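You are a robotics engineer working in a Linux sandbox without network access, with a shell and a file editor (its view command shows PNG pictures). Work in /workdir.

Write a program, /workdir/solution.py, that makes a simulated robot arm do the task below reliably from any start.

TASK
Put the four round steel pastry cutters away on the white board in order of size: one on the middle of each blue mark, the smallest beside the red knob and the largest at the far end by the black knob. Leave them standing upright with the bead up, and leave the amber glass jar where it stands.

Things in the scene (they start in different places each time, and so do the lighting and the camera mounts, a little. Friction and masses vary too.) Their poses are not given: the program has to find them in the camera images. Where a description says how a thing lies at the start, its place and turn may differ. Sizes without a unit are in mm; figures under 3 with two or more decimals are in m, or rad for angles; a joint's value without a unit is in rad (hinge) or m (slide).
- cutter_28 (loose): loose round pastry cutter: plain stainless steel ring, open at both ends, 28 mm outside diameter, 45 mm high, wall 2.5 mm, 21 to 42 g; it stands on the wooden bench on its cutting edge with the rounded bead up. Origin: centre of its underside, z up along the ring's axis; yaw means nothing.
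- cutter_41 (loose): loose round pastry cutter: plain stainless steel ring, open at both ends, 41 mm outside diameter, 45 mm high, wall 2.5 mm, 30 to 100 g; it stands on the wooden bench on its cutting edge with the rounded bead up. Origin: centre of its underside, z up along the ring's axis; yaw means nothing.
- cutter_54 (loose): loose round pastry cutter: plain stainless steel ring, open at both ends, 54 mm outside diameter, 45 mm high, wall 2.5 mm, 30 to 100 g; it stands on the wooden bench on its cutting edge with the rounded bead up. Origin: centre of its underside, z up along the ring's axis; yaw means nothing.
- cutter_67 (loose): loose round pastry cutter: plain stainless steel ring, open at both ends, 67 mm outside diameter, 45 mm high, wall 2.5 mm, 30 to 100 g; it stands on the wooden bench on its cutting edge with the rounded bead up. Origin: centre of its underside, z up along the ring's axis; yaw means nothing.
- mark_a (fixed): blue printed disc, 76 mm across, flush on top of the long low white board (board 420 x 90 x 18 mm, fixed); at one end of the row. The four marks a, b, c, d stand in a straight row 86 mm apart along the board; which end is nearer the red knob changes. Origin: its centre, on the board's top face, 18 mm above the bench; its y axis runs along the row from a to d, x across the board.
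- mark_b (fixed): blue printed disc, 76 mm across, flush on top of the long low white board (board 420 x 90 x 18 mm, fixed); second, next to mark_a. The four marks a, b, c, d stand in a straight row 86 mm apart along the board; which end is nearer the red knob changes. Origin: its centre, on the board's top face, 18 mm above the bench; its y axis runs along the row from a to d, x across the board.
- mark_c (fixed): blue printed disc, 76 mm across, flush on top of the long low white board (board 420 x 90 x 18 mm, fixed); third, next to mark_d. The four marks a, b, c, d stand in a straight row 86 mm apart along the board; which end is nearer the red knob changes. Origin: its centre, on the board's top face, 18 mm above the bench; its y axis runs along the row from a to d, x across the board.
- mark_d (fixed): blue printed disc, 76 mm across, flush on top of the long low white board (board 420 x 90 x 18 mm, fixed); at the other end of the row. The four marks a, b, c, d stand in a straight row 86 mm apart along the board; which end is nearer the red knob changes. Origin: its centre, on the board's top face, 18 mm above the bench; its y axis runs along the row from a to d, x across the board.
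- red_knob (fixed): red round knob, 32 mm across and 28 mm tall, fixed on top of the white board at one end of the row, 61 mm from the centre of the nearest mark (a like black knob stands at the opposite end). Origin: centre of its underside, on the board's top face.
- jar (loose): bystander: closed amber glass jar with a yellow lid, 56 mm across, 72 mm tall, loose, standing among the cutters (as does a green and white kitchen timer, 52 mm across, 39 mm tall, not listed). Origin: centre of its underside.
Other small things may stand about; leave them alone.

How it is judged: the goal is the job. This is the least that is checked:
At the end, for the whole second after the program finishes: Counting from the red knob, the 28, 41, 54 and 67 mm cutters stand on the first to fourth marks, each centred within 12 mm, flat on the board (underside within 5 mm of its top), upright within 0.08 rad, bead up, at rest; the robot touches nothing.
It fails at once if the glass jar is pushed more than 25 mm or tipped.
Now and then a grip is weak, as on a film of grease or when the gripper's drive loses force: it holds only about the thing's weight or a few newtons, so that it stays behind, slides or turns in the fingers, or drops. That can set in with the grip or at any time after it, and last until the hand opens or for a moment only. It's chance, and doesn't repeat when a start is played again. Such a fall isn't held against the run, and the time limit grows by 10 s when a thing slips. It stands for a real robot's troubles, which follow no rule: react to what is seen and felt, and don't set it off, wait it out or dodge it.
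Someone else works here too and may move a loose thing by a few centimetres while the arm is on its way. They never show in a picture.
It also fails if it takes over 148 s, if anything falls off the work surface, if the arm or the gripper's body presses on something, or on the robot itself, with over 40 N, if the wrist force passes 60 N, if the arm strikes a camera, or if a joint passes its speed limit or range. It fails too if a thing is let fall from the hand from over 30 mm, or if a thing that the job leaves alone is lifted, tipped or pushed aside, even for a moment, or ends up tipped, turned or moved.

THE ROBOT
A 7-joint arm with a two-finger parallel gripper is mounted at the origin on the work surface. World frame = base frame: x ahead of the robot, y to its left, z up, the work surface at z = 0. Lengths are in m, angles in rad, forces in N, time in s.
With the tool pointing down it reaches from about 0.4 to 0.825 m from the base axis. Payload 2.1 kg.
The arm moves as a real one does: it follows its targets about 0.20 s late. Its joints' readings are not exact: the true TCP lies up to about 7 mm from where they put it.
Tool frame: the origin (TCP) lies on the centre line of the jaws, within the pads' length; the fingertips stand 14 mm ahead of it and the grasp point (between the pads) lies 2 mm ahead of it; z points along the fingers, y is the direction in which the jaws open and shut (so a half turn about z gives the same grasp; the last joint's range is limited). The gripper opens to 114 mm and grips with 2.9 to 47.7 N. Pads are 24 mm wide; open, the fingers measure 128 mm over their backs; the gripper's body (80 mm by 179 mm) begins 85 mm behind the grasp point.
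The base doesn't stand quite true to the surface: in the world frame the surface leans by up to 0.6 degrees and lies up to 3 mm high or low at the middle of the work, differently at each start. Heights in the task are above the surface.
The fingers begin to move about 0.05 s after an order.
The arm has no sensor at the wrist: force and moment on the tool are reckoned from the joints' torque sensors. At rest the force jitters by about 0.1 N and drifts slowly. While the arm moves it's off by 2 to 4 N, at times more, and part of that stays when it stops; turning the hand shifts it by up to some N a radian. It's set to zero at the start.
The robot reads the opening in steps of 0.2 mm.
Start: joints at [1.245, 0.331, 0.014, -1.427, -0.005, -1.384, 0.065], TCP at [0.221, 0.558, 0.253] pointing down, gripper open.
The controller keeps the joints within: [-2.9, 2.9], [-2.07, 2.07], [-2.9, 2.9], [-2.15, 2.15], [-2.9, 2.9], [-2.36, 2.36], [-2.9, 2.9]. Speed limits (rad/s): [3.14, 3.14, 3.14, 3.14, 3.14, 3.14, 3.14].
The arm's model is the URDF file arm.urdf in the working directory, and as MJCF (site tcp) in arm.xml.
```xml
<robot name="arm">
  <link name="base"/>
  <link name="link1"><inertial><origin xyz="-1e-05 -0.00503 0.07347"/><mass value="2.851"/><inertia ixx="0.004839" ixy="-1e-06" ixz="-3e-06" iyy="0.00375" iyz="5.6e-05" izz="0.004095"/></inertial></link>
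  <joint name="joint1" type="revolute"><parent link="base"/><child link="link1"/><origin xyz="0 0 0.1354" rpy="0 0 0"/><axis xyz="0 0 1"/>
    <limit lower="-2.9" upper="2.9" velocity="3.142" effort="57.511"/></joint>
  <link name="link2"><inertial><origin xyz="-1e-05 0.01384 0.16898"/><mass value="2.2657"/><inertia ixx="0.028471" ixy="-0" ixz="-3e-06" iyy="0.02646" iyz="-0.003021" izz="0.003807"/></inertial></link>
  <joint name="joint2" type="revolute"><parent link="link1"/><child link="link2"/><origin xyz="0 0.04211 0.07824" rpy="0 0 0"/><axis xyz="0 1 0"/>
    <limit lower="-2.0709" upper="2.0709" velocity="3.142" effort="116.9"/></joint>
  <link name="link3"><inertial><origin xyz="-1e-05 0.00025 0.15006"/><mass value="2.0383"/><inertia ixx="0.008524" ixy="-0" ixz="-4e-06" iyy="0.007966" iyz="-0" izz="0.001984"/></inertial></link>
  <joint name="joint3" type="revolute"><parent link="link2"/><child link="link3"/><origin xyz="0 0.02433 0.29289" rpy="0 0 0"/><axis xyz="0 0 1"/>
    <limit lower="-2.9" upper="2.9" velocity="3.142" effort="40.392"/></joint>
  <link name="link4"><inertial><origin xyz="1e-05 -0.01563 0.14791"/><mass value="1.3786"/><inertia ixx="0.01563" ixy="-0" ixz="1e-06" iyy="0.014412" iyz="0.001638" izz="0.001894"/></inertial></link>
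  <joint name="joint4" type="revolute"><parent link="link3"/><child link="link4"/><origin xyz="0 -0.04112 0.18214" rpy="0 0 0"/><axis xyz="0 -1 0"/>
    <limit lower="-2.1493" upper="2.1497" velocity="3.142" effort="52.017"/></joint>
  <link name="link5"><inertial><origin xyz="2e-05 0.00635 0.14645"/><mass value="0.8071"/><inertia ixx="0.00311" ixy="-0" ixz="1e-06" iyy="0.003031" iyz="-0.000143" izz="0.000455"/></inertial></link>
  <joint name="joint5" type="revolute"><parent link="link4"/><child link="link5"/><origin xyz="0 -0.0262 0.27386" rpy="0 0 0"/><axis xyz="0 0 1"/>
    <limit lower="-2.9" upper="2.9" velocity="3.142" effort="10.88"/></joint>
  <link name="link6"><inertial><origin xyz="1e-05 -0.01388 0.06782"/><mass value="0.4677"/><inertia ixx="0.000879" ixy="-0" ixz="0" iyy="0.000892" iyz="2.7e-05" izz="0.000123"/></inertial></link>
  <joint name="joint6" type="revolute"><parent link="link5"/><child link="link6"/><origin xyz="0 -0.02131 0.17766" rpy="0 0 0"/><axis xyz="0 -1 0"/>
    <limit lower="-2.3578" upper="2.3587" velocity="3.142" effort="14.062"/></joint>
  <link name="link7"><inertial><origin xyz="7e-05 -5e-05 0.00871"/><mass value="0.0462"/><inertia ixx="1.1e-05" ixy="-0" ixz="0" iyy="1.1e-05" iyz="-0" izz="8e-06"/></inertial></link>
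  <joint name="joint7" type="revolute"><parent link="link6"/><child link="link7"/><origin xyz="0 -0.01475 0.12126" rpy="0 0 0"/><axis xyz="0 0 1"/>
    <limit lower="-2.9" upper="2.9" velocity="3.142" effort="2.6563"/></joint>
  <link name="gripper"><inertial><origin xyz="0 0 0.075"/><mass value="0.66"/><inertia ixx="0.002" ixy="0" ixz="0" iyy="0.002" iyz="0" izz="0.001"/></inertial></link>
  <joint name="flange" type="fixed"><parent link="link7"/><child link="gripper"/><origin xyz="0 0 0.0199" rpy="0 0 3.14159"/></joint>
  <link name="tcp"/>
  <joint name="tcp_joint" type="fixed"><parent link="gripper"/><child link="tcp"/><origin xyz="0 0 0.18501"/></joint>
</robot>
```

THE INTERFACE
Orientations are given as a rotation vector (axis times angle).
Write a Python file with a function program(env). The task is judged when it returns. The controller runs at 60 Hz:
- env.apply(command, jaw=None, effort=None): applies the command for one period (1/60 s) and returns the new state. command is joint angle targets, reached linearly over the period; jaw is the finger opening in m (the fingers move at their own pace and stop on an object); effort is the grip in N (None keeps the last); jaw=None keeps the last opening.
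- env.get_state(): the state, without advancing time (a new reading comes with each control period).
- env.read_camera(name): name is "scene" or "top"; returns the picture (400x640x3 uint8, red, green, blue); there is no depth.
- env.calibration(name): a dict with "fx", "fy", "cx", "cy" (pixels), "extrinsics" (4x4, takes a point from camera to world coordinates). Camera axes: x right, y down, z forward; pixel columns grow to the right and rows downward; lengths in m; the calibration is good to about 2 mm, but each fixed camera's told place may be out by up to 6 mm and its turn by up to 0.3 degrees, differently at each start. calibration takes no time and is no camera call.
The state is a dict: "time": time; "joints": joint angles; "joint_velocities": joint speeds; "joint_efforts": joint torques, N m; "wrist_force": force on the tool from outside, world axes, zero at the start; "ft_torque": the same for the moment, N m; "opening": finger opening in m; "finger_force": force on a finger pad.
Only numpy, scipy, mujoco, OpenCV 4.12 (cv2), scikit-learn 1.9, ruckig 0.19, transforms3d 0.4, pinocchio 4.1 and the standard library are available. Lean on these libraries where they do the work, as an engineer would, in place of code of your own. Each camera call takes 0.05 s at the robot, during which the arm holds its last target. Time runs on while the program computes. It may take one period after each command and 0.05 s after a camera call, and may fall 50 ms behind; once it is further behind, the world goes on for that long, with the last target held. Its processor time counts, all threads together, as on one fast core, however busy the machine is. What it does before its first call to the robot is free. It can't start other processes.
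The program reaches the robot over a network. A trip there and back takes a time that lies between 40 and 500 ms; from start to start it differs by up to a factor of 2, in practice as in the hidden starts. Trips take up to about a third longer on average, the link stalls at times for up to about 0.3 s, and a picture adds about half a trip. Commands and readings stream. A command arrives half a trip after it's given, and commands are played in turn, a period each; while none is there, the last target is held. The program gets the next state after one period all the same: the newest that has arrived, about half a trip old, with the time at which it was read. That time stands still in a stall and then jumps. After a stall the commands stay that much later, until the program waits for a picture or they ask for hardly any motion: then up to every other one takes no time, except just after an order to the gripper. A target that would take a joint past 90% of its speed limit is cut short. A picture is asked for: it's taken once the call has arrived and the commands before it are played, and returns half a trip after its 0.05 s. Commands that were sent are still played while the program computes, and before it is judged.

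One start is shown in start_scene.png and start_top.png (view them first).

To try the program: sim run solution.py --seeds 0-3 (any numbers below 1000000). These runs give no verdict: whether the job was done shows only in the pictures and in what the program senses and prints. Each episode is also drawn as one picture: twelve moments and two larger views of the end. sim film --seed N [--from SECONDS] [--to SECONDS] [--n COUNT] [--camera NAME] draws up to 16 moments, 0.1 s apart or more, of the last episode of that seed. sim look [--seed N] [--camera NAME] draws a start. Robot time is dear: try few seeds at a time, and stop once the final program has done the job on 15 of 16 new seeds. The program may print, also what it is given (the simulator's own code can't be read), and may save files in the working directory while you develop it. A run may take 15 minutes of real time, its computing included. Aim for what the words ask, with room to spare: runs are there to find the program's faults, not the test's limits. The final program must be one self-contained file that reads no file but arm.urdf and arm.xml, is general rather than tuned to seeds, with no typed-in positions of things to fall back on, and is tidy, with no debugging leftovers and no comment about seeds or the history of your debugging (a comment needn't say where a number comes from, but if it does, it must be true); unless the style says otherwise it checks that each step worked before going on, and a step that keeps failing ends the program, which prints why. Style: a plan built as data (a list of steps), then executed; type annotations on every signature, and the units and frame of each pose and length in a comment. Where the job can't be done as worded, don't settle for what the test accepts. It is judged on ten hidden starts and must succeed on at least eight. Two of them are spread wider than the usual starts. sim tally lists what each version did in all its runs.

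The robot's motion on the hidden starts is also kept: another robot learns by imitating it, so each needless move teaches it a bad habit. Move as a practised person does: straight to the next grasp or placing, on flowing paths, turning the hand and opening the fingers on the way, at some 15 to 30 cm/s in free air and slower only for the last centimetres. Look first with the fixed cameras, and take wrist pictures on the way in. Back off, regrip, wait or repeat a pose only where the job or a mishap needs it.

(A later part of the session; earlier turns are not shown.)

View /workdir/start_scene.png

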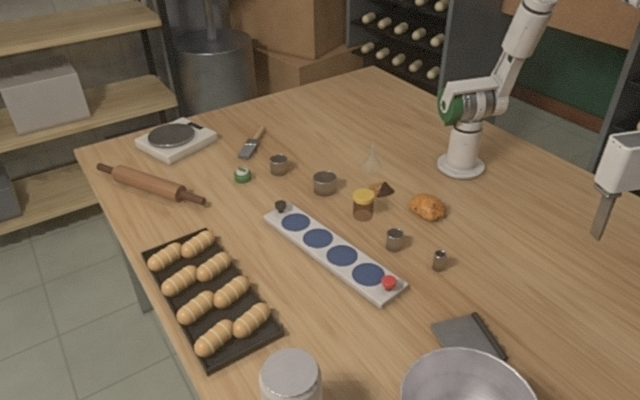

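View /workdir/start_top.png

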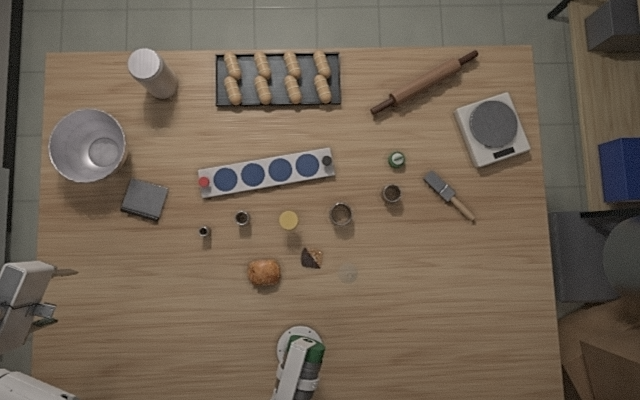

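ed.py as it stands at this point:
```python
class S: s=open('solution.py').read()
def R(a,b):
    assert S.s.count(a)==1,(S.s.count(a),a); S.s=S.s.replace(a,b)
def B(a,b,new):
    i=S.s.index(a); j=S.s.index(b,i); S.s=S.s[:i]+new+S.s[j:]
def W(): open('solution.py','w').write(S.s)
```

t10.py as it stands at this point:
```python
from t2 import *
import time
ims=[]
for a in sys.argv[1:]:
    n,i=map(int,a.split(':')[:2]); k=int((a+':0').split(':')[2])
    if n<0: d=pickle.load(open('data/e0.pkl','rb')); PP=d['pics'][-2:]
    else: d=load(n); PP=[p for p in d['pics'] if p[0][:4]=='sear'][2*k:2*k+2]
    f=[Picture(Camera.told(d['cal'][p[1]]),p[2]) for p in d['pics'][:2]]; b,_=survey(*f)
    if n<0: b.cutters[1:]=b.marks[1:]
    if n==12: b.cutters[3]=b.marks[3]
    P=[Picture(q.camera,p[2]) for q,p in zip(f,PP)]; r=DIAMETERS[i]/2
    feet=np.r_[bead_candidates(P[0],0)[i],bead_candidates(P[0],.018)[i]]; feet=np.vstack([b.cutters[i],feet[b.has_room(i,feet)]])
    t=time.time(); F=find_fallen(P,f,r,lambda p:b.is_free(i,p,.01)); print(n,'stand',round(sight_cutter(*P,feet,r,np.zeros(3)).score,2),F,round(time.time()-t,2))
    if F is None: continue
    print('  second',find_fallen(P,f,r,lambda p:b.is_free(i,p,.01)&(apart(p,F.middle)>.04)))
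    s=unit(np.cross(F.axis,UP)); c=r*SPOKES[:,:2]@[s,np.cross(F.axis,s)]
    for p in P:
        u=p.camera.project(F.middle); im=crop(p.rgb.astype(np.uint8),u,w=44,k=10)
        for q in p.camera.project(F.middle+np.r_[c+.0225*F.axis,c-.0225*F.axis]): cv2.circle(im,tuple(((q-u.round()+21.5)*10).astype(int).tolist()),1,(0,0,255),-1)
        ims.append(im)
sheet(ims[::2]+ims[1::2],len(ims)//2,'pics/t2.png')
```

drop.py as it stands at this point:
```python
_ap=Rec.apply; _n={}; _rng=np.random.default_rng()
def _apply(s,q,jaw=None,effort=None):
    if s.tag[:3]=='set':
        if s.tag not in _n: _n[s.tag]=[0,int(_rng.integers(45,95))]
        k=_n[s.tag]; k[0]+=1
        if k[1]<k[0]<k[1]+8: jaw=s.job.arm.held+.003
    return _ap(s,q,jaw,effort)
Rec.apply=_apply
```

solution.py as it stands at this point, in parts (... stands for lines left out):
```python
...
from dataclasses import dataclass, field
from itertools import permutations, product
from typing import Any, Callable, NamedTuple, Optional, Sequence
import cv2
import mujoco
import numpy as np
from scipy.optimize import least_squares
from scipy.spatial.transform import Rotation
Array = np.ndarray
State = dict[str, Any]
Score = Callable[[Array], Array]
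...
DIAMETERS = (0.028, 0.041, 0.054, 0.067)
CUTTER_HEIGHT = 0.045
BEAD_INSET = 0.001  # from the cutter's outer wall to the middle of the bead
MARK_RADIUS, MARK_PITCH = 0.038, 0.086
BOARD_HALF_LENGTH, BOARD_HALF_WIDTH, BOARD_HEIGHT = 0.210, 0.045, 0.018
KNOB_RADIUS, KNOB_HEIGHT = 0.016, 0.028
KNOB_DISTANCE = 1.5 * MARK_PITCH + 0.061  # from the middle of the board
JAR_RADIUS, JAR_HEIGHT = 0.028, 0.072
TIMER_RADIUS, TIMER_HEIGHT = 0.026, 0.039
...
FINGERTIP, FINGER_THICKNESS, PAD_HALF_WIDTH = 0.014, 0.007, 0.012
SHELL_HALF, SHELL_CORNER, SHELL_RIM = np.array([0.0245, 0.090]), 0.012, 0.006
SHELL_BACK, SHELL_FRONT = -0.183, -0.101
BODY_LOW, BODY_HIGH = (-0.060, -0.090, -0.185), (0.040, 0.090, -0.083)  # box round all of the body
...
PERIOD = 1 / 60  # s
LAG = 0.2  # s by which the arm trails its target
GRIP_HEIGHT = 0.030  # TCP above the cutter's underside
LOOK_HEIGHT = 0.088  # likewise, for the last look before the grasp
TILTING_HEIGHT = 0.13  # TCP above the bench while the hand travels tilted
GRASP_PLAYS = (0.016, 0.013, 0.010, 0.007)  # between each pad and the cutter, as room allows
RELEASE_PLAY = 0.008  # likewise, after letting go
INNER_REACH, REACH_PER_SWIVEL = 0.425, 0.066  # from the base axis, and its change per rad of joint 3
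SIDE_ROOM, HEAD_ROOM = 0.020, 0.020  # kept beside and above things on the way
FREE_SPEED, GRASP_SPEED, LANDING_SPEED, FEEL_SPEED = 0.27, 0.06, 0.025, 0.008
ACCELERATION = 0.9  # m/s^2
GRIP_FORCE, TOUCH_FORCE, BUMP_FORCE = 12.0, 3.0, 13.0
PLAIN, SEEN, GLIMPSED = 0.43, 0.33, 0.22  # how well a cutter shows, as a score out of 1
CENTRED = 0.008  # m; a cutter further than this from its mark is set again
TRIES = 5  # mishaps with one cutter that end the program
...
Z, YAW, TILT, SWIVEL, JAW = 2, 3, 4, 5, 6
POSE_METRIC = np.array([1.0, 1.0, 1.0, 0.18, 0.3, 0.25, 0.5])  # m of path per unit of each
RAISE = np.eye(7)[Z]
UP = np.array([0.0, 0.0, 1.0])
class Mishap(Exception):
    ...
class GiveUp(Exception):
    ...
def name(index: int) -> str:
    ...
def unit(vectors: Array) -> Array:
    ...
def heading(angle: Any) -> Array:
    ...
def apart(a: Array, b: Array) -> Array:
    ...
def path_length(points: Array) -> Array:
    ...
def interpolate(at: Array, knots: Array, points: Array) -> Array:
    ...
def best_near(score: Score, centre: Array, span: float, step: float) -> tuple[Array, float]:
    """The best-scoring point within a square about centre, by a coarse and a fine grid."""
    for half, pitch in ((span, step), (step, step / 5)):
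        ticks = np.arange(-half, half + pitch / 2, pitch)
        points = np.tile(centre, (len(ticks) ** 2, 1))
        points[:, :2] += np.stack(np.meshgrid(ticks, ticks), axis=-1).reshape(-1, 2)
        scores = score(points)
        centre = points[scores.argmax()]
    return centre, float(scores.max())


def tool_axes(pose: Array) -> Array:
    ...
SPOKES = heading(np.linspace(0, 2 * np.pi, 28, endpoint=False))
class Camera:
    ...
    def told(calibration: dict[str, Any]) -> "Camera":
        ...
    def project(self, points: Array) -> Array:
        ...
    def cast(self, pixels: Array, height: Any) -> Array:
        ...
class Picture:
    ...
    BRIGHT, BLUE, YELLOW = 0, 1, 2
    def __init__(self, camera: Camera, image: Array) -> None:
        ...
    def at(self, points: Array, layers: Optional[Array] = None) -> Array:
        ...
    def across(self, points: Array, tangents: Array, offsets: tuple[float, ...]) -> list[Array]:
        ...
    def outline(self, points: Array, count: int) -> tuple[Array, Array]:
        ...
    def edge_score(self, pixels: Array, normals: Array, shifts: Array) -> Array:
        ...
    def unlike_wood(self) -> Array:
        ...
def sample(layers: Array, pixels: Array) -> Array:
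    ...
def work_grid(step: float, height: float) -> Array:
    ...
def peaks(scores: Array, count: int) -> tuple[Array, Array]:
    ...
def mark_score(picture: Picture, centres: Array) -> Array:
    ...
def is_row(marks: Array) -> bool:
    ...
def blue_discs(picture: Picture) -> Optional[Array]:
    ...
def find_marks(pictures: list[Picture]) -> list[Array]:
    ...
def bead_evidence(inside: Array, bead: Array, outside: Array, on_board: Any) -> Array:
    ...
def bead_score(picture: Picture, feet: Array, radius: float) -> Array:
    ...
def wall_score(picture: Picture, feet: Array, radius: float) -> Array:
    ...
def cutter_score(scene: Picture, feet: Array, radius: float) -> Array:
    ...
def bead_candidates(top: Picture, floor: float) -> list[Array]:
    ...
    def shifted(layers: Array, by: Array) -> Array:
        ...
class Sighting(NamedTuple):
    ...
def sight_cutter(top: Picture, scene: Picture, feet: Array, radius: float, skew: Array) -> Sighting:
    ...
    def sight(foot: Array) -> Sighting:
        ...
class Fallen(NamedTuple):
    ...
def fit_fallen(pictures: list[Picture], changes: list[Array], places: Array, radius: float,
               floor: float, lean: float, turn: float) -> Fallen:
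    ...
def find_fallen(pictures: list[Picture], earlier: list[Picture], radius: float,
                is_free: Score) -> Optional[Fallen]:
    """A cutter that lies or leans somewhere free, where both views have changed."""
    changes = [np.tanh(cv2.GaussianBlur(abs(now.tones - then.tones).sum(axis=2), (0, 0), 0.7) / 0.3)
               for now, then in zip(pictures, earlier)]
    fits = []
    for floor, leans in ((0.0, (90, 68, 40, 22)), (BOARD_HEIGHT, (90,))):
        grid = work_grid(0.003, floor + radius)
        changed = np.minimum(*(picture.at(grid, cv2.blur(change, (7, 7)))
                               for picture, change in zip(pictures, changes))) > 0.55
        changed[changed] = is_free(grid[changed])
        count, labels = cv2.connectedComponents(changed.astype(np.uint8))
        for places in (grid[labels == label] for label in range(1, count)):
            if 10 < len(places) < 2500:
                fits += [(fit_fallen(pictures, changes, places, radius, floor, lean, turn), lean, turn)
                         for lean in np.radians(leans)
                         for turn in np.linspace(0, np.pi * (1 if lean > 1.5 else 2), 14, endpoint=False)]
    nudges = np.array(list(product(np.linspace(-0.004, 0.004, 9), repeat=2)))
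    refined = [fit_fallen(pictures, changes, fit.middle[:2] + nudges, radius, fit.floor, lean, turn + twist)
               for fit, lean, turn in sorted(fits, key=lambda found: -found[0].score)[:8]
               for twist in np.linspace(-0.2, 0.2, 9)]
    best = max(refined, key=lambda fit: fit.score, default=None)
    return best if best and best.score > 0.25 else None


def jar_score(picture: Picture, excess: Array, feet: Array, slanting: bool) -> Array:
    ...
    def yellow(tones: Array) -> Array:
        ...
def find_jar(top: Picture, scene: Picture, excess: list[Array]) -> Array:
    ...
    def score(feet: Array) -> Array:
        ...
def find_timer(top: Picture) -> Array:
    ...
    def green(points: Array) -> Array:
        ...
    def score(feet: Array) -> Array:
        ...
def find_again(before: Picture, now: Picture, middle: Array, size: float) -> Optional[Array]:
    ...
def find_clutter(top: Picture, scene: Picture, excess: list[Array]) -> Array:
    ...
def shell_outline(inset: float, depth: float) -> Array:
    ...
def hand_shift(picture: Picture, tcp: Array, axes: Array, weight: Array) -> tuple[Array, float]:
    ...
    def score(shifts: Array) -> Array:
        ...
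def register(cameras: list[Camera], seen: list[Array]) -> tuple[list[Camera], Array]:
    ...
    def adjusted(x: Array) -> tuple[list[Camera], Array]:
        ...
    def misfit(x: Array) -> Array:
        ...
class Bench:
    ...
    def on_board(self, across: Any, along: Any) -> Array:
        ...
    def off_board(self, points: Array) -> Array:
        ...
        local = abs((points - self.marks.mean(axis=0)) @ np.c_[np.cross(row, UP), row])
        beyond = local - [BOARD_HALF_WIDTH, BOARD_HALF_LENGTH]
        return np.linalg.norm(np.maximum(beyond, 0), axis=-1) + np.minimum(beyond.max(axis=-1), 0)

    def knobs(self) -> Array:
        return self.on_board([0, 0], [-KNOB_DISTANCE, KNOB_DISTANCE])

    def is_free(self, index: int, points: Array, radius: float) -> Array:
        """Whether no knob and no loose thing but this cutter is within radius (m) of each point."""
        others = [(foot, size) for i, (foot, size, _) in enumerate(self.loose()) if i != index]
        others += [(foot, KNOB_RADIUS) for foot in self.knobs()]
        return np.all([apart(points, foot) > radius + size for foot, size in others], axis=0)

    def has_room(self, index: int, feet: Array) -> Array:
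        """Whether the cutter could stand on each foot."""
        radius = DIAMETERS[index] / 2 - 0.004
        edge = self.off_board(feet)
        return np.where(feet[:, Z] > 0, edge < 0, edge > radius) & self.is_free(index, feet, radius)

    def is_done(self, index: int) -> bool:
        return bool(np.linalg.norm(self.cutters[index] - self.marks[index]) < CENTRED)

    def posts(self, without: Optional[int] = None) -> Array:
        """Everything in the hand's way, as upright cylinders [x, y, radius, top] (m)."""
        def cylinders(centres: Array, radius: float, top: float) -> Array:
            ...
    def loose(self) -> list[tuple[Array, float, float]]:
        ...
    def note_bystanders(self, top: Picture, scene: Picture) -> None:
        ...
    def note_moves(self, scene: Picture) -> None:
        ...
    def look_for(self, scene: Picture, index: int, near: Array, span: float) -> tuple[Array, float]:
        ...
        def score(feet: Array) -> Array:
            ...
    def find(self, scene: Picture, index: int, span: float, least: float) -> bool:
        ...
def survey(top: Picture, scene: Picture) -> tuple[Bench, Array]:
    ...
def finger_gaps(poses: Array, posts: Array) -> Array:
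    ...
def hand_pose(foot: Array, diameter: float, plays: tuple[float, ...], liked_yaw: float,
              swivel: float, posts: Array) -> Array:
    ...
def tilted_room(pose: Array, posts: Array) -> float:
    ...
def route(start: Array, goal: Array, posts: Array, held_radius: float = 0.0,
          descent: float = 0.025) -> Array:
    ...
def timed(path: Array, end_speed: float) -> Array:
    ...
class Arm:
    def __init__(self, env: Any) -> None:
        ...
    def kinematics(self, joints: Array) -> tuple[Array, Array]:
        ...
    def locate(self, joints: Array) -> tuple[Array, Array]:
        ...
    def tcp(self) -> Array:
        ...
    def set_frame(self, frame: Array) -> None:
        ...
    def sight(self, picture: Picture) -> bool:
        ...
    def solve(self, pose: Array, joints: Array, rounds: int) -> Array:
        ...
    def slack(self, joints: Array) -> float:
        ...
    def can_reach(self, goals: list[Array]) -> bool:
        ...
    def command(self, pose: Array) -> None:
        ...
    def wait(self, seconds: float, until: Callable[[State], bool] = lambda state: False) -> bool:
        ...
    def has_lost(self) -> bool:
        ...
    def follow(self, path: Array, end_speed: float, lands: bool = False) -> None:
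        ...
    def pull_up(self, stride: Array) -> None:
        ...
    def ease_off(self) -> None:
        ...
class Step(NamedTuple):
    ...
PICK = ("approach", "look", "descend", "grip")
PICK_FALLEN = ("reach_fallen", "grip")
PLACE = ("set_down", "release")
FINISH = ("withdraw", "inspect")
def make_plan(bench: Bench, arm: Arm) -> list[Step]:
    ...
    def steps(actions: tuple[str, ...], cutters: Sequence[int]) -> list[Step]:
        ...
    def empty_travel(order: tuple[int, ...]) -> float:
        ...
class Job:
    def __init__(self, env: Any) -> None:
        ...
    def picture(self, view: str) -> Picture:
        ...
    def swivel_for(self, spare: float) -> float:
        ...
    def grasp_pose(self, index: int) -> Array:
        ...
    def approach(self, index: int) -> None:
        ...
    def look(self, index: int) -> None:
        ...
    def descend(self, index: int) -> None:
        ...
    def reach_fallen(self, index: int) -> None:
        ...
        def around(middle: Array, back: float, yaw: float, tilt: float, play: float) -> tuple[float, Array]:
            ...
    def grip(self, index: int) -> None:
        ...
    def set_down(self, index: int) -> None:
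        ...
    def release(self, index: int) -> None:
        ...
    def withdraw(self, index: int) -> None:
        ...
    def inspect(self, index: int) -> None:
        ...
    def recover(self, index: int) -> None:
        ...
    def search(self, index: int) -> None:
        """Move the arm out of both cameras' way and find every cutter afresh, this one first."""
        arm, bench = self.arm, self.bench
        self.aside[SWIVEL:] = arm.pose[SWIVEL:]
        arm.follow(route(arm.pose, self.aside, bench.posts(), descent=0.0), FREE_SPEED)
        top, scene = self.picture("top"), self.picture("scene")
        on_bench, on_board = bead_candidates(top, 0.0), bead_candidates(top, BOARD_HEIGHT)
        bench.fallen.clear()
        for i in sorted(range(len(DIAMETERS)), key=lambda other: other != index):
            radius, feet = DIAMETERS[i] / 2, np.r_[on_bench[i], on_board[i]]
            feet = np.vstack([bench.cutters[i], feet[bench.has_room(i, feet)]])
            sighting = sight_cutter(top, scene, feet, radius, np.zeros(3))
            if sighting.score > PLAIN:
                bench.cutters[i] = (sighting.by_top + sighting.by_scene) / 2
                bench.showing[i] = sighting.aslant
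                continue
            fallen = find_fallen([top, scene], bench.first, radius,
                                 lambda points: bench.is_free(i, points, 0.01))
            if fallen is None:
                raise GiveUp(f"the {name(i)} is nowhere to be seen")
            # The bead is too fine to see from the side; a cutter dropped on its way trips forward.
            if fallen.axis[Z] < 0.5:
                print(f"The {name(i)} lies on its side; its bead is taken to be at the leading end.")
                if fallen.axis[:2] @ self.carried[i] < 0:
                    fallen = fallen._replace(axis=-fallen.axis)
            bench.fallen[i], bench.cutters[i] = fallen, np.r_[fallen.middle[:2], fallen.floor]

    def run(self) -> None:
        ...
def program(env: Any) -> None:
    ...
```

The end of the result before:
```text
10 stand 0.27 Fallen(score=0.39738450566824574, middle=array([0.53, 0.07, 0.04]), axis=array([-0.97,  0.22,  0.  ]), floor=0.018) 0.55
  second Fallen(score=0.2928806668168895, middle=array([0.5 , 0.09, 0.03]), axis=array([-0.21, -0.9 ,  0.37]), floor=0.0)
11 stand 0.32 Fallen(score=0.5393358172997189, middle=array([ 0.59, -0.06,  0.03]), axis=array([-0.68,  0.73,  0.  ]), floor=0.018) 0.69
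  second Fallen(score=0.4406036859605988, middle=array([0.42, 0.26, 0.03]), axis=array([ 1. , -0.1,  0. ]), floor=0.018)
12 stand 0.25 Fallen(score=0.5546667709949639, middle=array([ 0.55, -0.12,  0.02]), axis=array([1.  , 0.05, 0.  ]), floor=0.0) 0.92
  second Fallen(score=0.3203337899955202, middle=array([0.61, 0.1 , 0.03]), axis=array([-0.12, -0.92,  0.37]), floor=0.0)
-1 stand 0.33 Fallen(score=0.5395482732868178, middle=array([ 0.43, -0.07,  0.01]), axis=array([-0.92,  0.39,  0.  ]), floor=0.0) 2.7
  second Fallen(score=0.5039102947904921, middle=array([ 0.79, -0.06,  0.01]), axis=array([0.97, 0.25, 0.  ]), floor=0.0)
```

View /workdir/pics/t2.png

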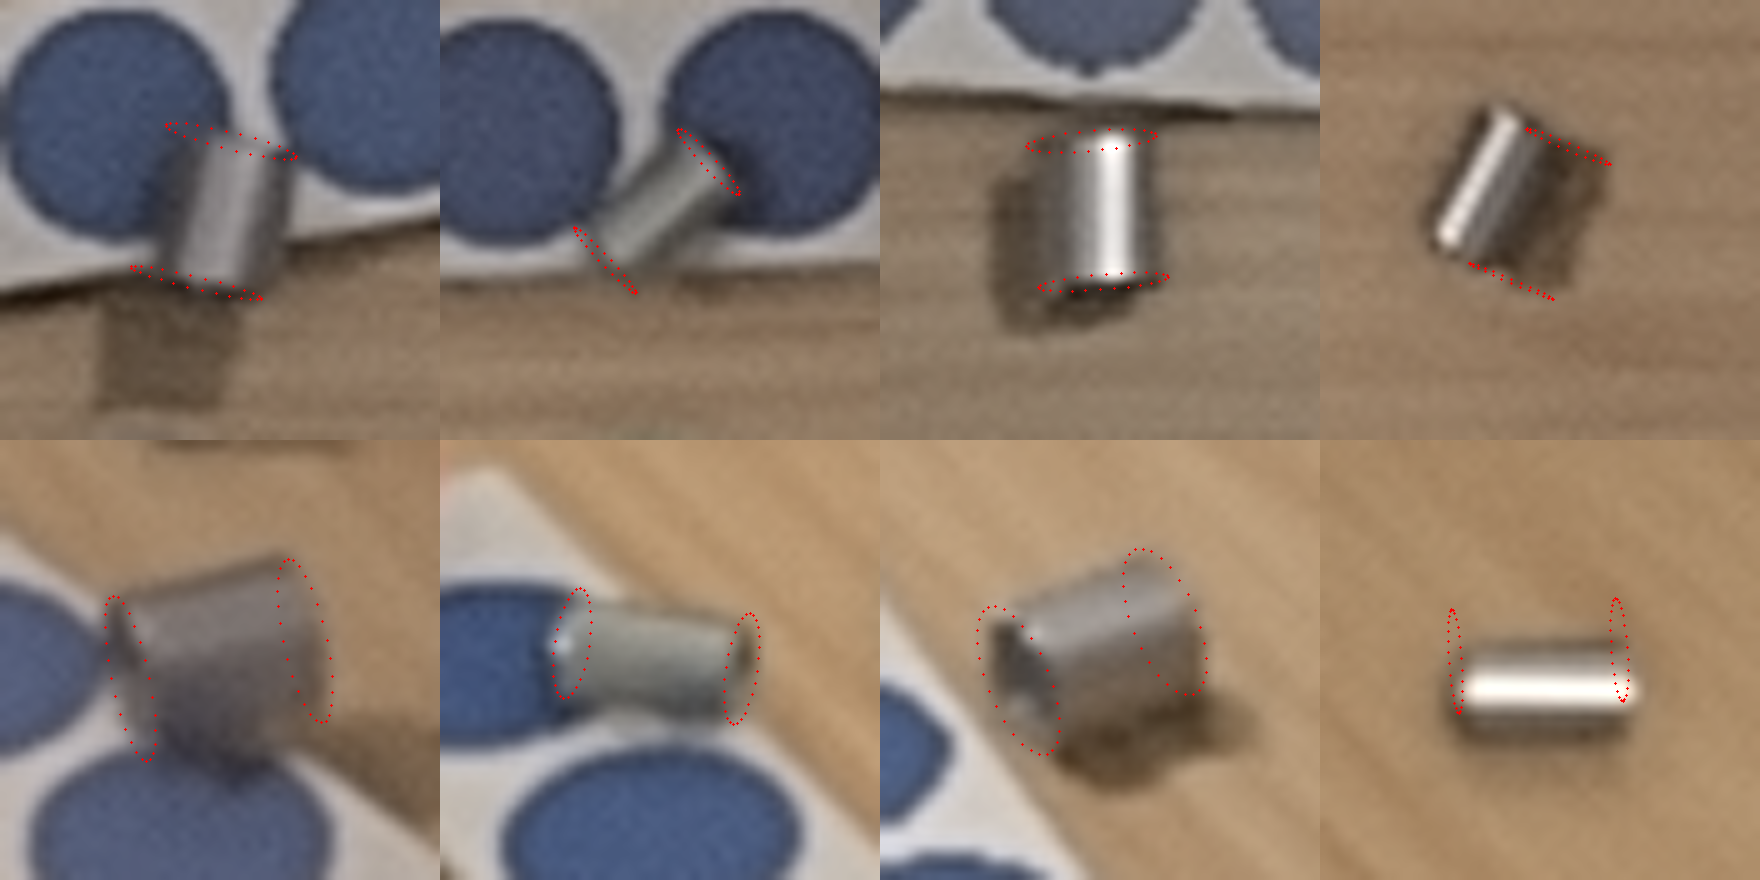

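```bash
cd /workdir; cat > p7.py <<'E'
from ed import *
B("    changes = [np.tanh(","    fits = []",'''    changes = [np.tanh(abs(cv2.GaussianBlur(now.tones - then.tones, (0, 0), 1)).sum(axis=2) / 0.3)
               * np.clip(0.2 + now.unlike_wood()[..., Picture.BLUE] / 0.15, 0, 1)
               for now, then in zip(pictures, earlier)]
''')
R("where both views have changed.","where both views show something new and grey.")
R("is_free(grid[changed])","is_free(grid[changed] - radius * UP)")
R("changes))) > 0.55","changes))) > 0.4")
R("lambda points: bench.is_free(i, points, 0.01))","lambda points: bench.has_room(i, points, 0.006))")
R('''    def has_room(self, index: int, feet: Array) -> Array:
        """Whether the cutter could stand on each foot."""
        radius = DIAMETERS[index] / 2 - 0.004
        edge = self.off_board(feet)
        return np.where(feet[:, Z] > 0, edge < 0, edge > radius) & self.is_free(index, feet, radius)
''','''    def has_room(self, index: int, feet: Array, radius: Optional[float] = None) -> Array:
        """Whether the cutter could rest on each foot, taking up radius (m) or else its own."""
        radius = radius or DIAMETERS[index] / 2 - 0.004
        others = [(foot, size) for i, (foot, size, _) in enumerate(self.loose()) if i != index]
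        others += [(foot, KNOB_RADIUS) for foot in self.knobs()]
        free = np.all([apart(feet, foot) > radius + size for foot, size in others], axis=0)
        edge = self.off_board(feet)
        return free & np.where(feet[:, Z] > 0, edge < 0.002, edge > radius)
''')
B("    def is_free(","    def has_room","")
R('''    for half, pitch in ((span, step), (step, step / 5)):''','''    for half, pitch in ((span, step), (min(span, step), step / 5)):''')
W()
E
python3 p7.py; sed -i 's/b.is_free(i,p,.01)/b.has_room(i,p,.006)/g' t10.py; python3 t10.py 10:1 11:0 12:1 -1:0
sed -i 's/_rng.integers(45,95)/_rng.integers(45,90)/' drop.py; cat solution.py rec.py drop.py after.py > devdrop.py; sim run devdrop.py --seeds 13-15
```

View /workdir/pics/t2.png

```text
10 stand 0.27 Fallen(score=0.4330816305666794, middle=array([0.53, 0.07, 0.04]), axis=array([-0.97,  0.22,  0.  ]), floor=0.018) 0.31
  second None
11 stand 0.32 Fallen(score=0.5487760009392453, middle=array([ 0.59, -0.06,  0.03]), axis=array([-0.68,  0.73,  0.  ]), floor=0.018) 0.25
  second Fallen(score=0.406736116490848, middle=array([0.42, 0.25, 0.03]), axis=array([ 0.37, -0.07,  0.93]), floor=0.0)
12 stand 0.25 Fallen(score=0.6263868104669478, middle=array([ 0.55, -0.12,  0.02]), axis=array([1.  , 0.05, 0.  ]), floor=0.0) 0.31
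  second Fallen(score=0.2933661194496099, middle=array([0.63, 0.02, 0.04]), axis=array([-0.12,  0.99,  0.  ]), floor=0.018)
-1 stand 0.33 Fallen(score=0.5481365454722019, middle=array([ 0.43, -0.06,  0.01]), axis=array([-0.88,  0.48,  0.  ]), floor=0.0) 0.35
  second Fallen(score=0.42860380104871, middle=array([0.63, 0.09, 0.03]), axis=array([-0.91,  0.41,  0.  ]), floor=0.018)
seed 13: ran (32.44 s, 1.98 s of it while the program computed)
  peaks (forces smoothed over 0.04 s; joint_speed as a share of its limit): {'wrist_N': 6.67, 'joint_speed': 0.6}; upsets: ['cutter_28 was moved 32 mm at 2.2 s']
  printed:
    6.1 s, set_down, 54 mm cutter: it slipped from the fingers
    The 54 mm cutter lies on its side; its bead is taken to be at the leading end.
    26.0 s, set_down, 28 mm cutter: it slipped from the fingers
    The 28 mm cutter lies on its side; its bead is taken to be at the leading end.
    Stopped: the 28 mm cutter has fallen where the hand cannot stand it up
    r15 
    approach2@0.5 look2@2.5 [True [-5.   4.9  0.8]] [True [1.5 1.3 1.2]] <2 0.37 [0.4 0.4]> <2 0.37 [0.4 0.4]> descend2@3.3 grip2@4.1 [-0.9  0.  -0.1] set_down2@4.6 recover2@6.1 <2 0.17 [50.8 19.2]> <2 -0.00 [-72. -72.]> search2@6.6 reach_fallen2@9.8 grip2@14.2 [ 0.9  0.8 -0.1] set_down2@14.6 dz-1.7 release2@18.6 withdraw2@18.9 inspect2@21.1 <2 0.63 [0. 2.]> 
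    approach0@21.6 look0@22.7 [True [ 0.2 -0.8  0.8]] <0 0.56 [0.4 0.4]> descend0@23.3 grip0@24.1 [-0.8  0.  -0.1] set_down0@24.5 recover0@26.0 <0 0.21 [-46.  32.]> <0 -0.00 [-72. -72.]> search0@26.4 reach_fallen0@29.9 
    TOP -0.39 [ 15.7 -13.1] TOP -0.55 [10.9  8.8] TOP 0.75 [0.4 1. ] TOP -0.45 [-6.5  0.7]
seed 14: ran (13.27 s, 0.9 s of it while the program computed)
  peaks (forces smoothed over 0.04 s; joint_speed as a share of its limit): {'wrist_N': 2.16, 'joint_speed': 0.18}
  printed:
    6.5 s, set_down, 41 mm cutter: it slipped from the fingers
    The 41 mm cutter lies on its side; its bead is taken to be at the leading end.
    Stopped: the 41 mm cutter has fallen where the hand cannot stand it up
    r14 
    approach1@0.5 look1@3.1 [True [-2.7  4.  -0.9]] [True [1.8 4.3 2.7]] <1 0.58 [-0.4  0.8]> descend1@3.9 grip1@4.6 [-0.7  0.  -0.4] set_down1@5.1 recover1@6.5 <1 0.15 [-45.2  52. ]> <1 -0.00 [-72. -72.]> search1@7.0 reach_fallen1@10.7 
    TOP -0.41 [16. 16.] TOP -0.53 [13.3 -8.6] TOP -0.51 [  5.8 -12.5] TOP -0.40 [-12.8 -13.1]
seed 15: ran (51.24 s, 1.43 s of it while the program computed)
  peaks (forces smoothed over 0.04 s; joint_speed as a share of its limit): {'wrist_N': 21.95, 'joint_speed': 0.43}
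  printed:
    6.5 s, set_down, 67 mm cutter: it slipped from the fingers
    The 67 mm cutter lies on its side; its bead is taken to be at the leading end.
    31.6 s, set_down, 28 mm cutter: it slipped from the fingers
    34.7 s, grip, 28 mm cutter: no firm grip (21.9 mm, 0.0 N)
    38.2 s, grip, 28 mm cutter: no firm grip (21.9 mm, 0.0 N)
    41.7 s, grip, 28 mm cutter: no firm grip (21.9 mm, 0.0 N)
    Stopped: grip, 28 mm cutter: no firm grip (21.9 mm, 0.0 N) (mishap 5 with this cutter)
    r16 
    approach3@0.4 look3@3.2 [True [-3.3  2.2  1.3]] [True [1.1 1.5 1. ]] <3 0.60 [0.4 0. ]> descend3@3.9 grip3@4.6 [-0.7  0.  -0.4] set_down3@5.1 recover3@6.5 <3 0.06 [-70.8  16.4]> <3 0.27 [ 26.  -39.6]> search3@7.0 reach_fallen3@10.6 grip3@14.8 [-0.2  0.5 -0.4] set_down3@15.2 dz-3.6 release3@19.5 withdraw3@19.7 inspect3@21.9 <3 0.65 [0.8 2.4]> 
    approach1@22.4 look1@23.4 [True [-0.3  0.1 -0. ]] <1 0.56 [ 0.4 -0.4]> descend1@23.8 grip1@24.5 [-0.6  0.  -0.4] set_down1@25.0 dz19.1 release1@26.8 
    approach0@27.0 look0@28.6 [True [ 0.7 -0.8  1.4]] <0 0.60 [0.8 1.2]> descend0@29.0 grip0@29.8 [-0.5  0.  -0.4] set_down0@30.2 recover0@31.6 <0 0.08 [-45.6   0.8]> <0 0.52 [41.2 -4.8]> 
    approach0@32.0 look0@32.7 [True [-0.7  0.5 -0.5]] <0 0.52 [ 2.  -0.4]> <0 0.52 [0. 0.]> descend0@33.1 grip0@33.8 release0@34.3 recover0@34.7 <0 0.07 [ 64.  -59.6]> <0 0.51 [-4.4  2. ]> 
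    approach0@35.8 look0@36.2 [True [ 0.3  0.1 -0.1]] <0 0.52 [ 0.8 -0.4]> <0 0.52 [0. 0.]> descend0@36.6 grip0@37.3 release0@37.8 recover0@38.2 <0 0.07 [ 71.2 -55.2]> <0 0.54 [ 2.  -1.2]> 
    approach0@39.3 look0@39.7 [True [0. 0. 0.]] <0 0.49 [-0.4  0. ]> <0 0.49 [0. 0.]> descend0@40.1 grip0@40.9 release0@41.4 recover0@41.7 <0 0.06 [ 68.4 -53.6]> <0 0.52 [-2.8  0.8]> 
    approach0@42.8 look0@43.2 [True [-0.2  0.1 -0. ]] <0 0.54 [0.4 0.4]> <0 0.54 [ 2.  -1.2]> descend0@43.7 grip0@44.4 release0@44.9 
    TOP -0.45 [14.8 -9.5] TOP 0.75 [ 1.6 -3.5] TOP -0.50 [ 0.4 10. ] TOP 0.74 [0.7 1.3]
seed 13 drawn, picture: /workdir/pics/film_30_13.png
seed 14 drawn, picture: /workdir/pics/film_30_14.png
seed 15 drawn, picture: /workdir/pics/film_30_15.png
3 run
```

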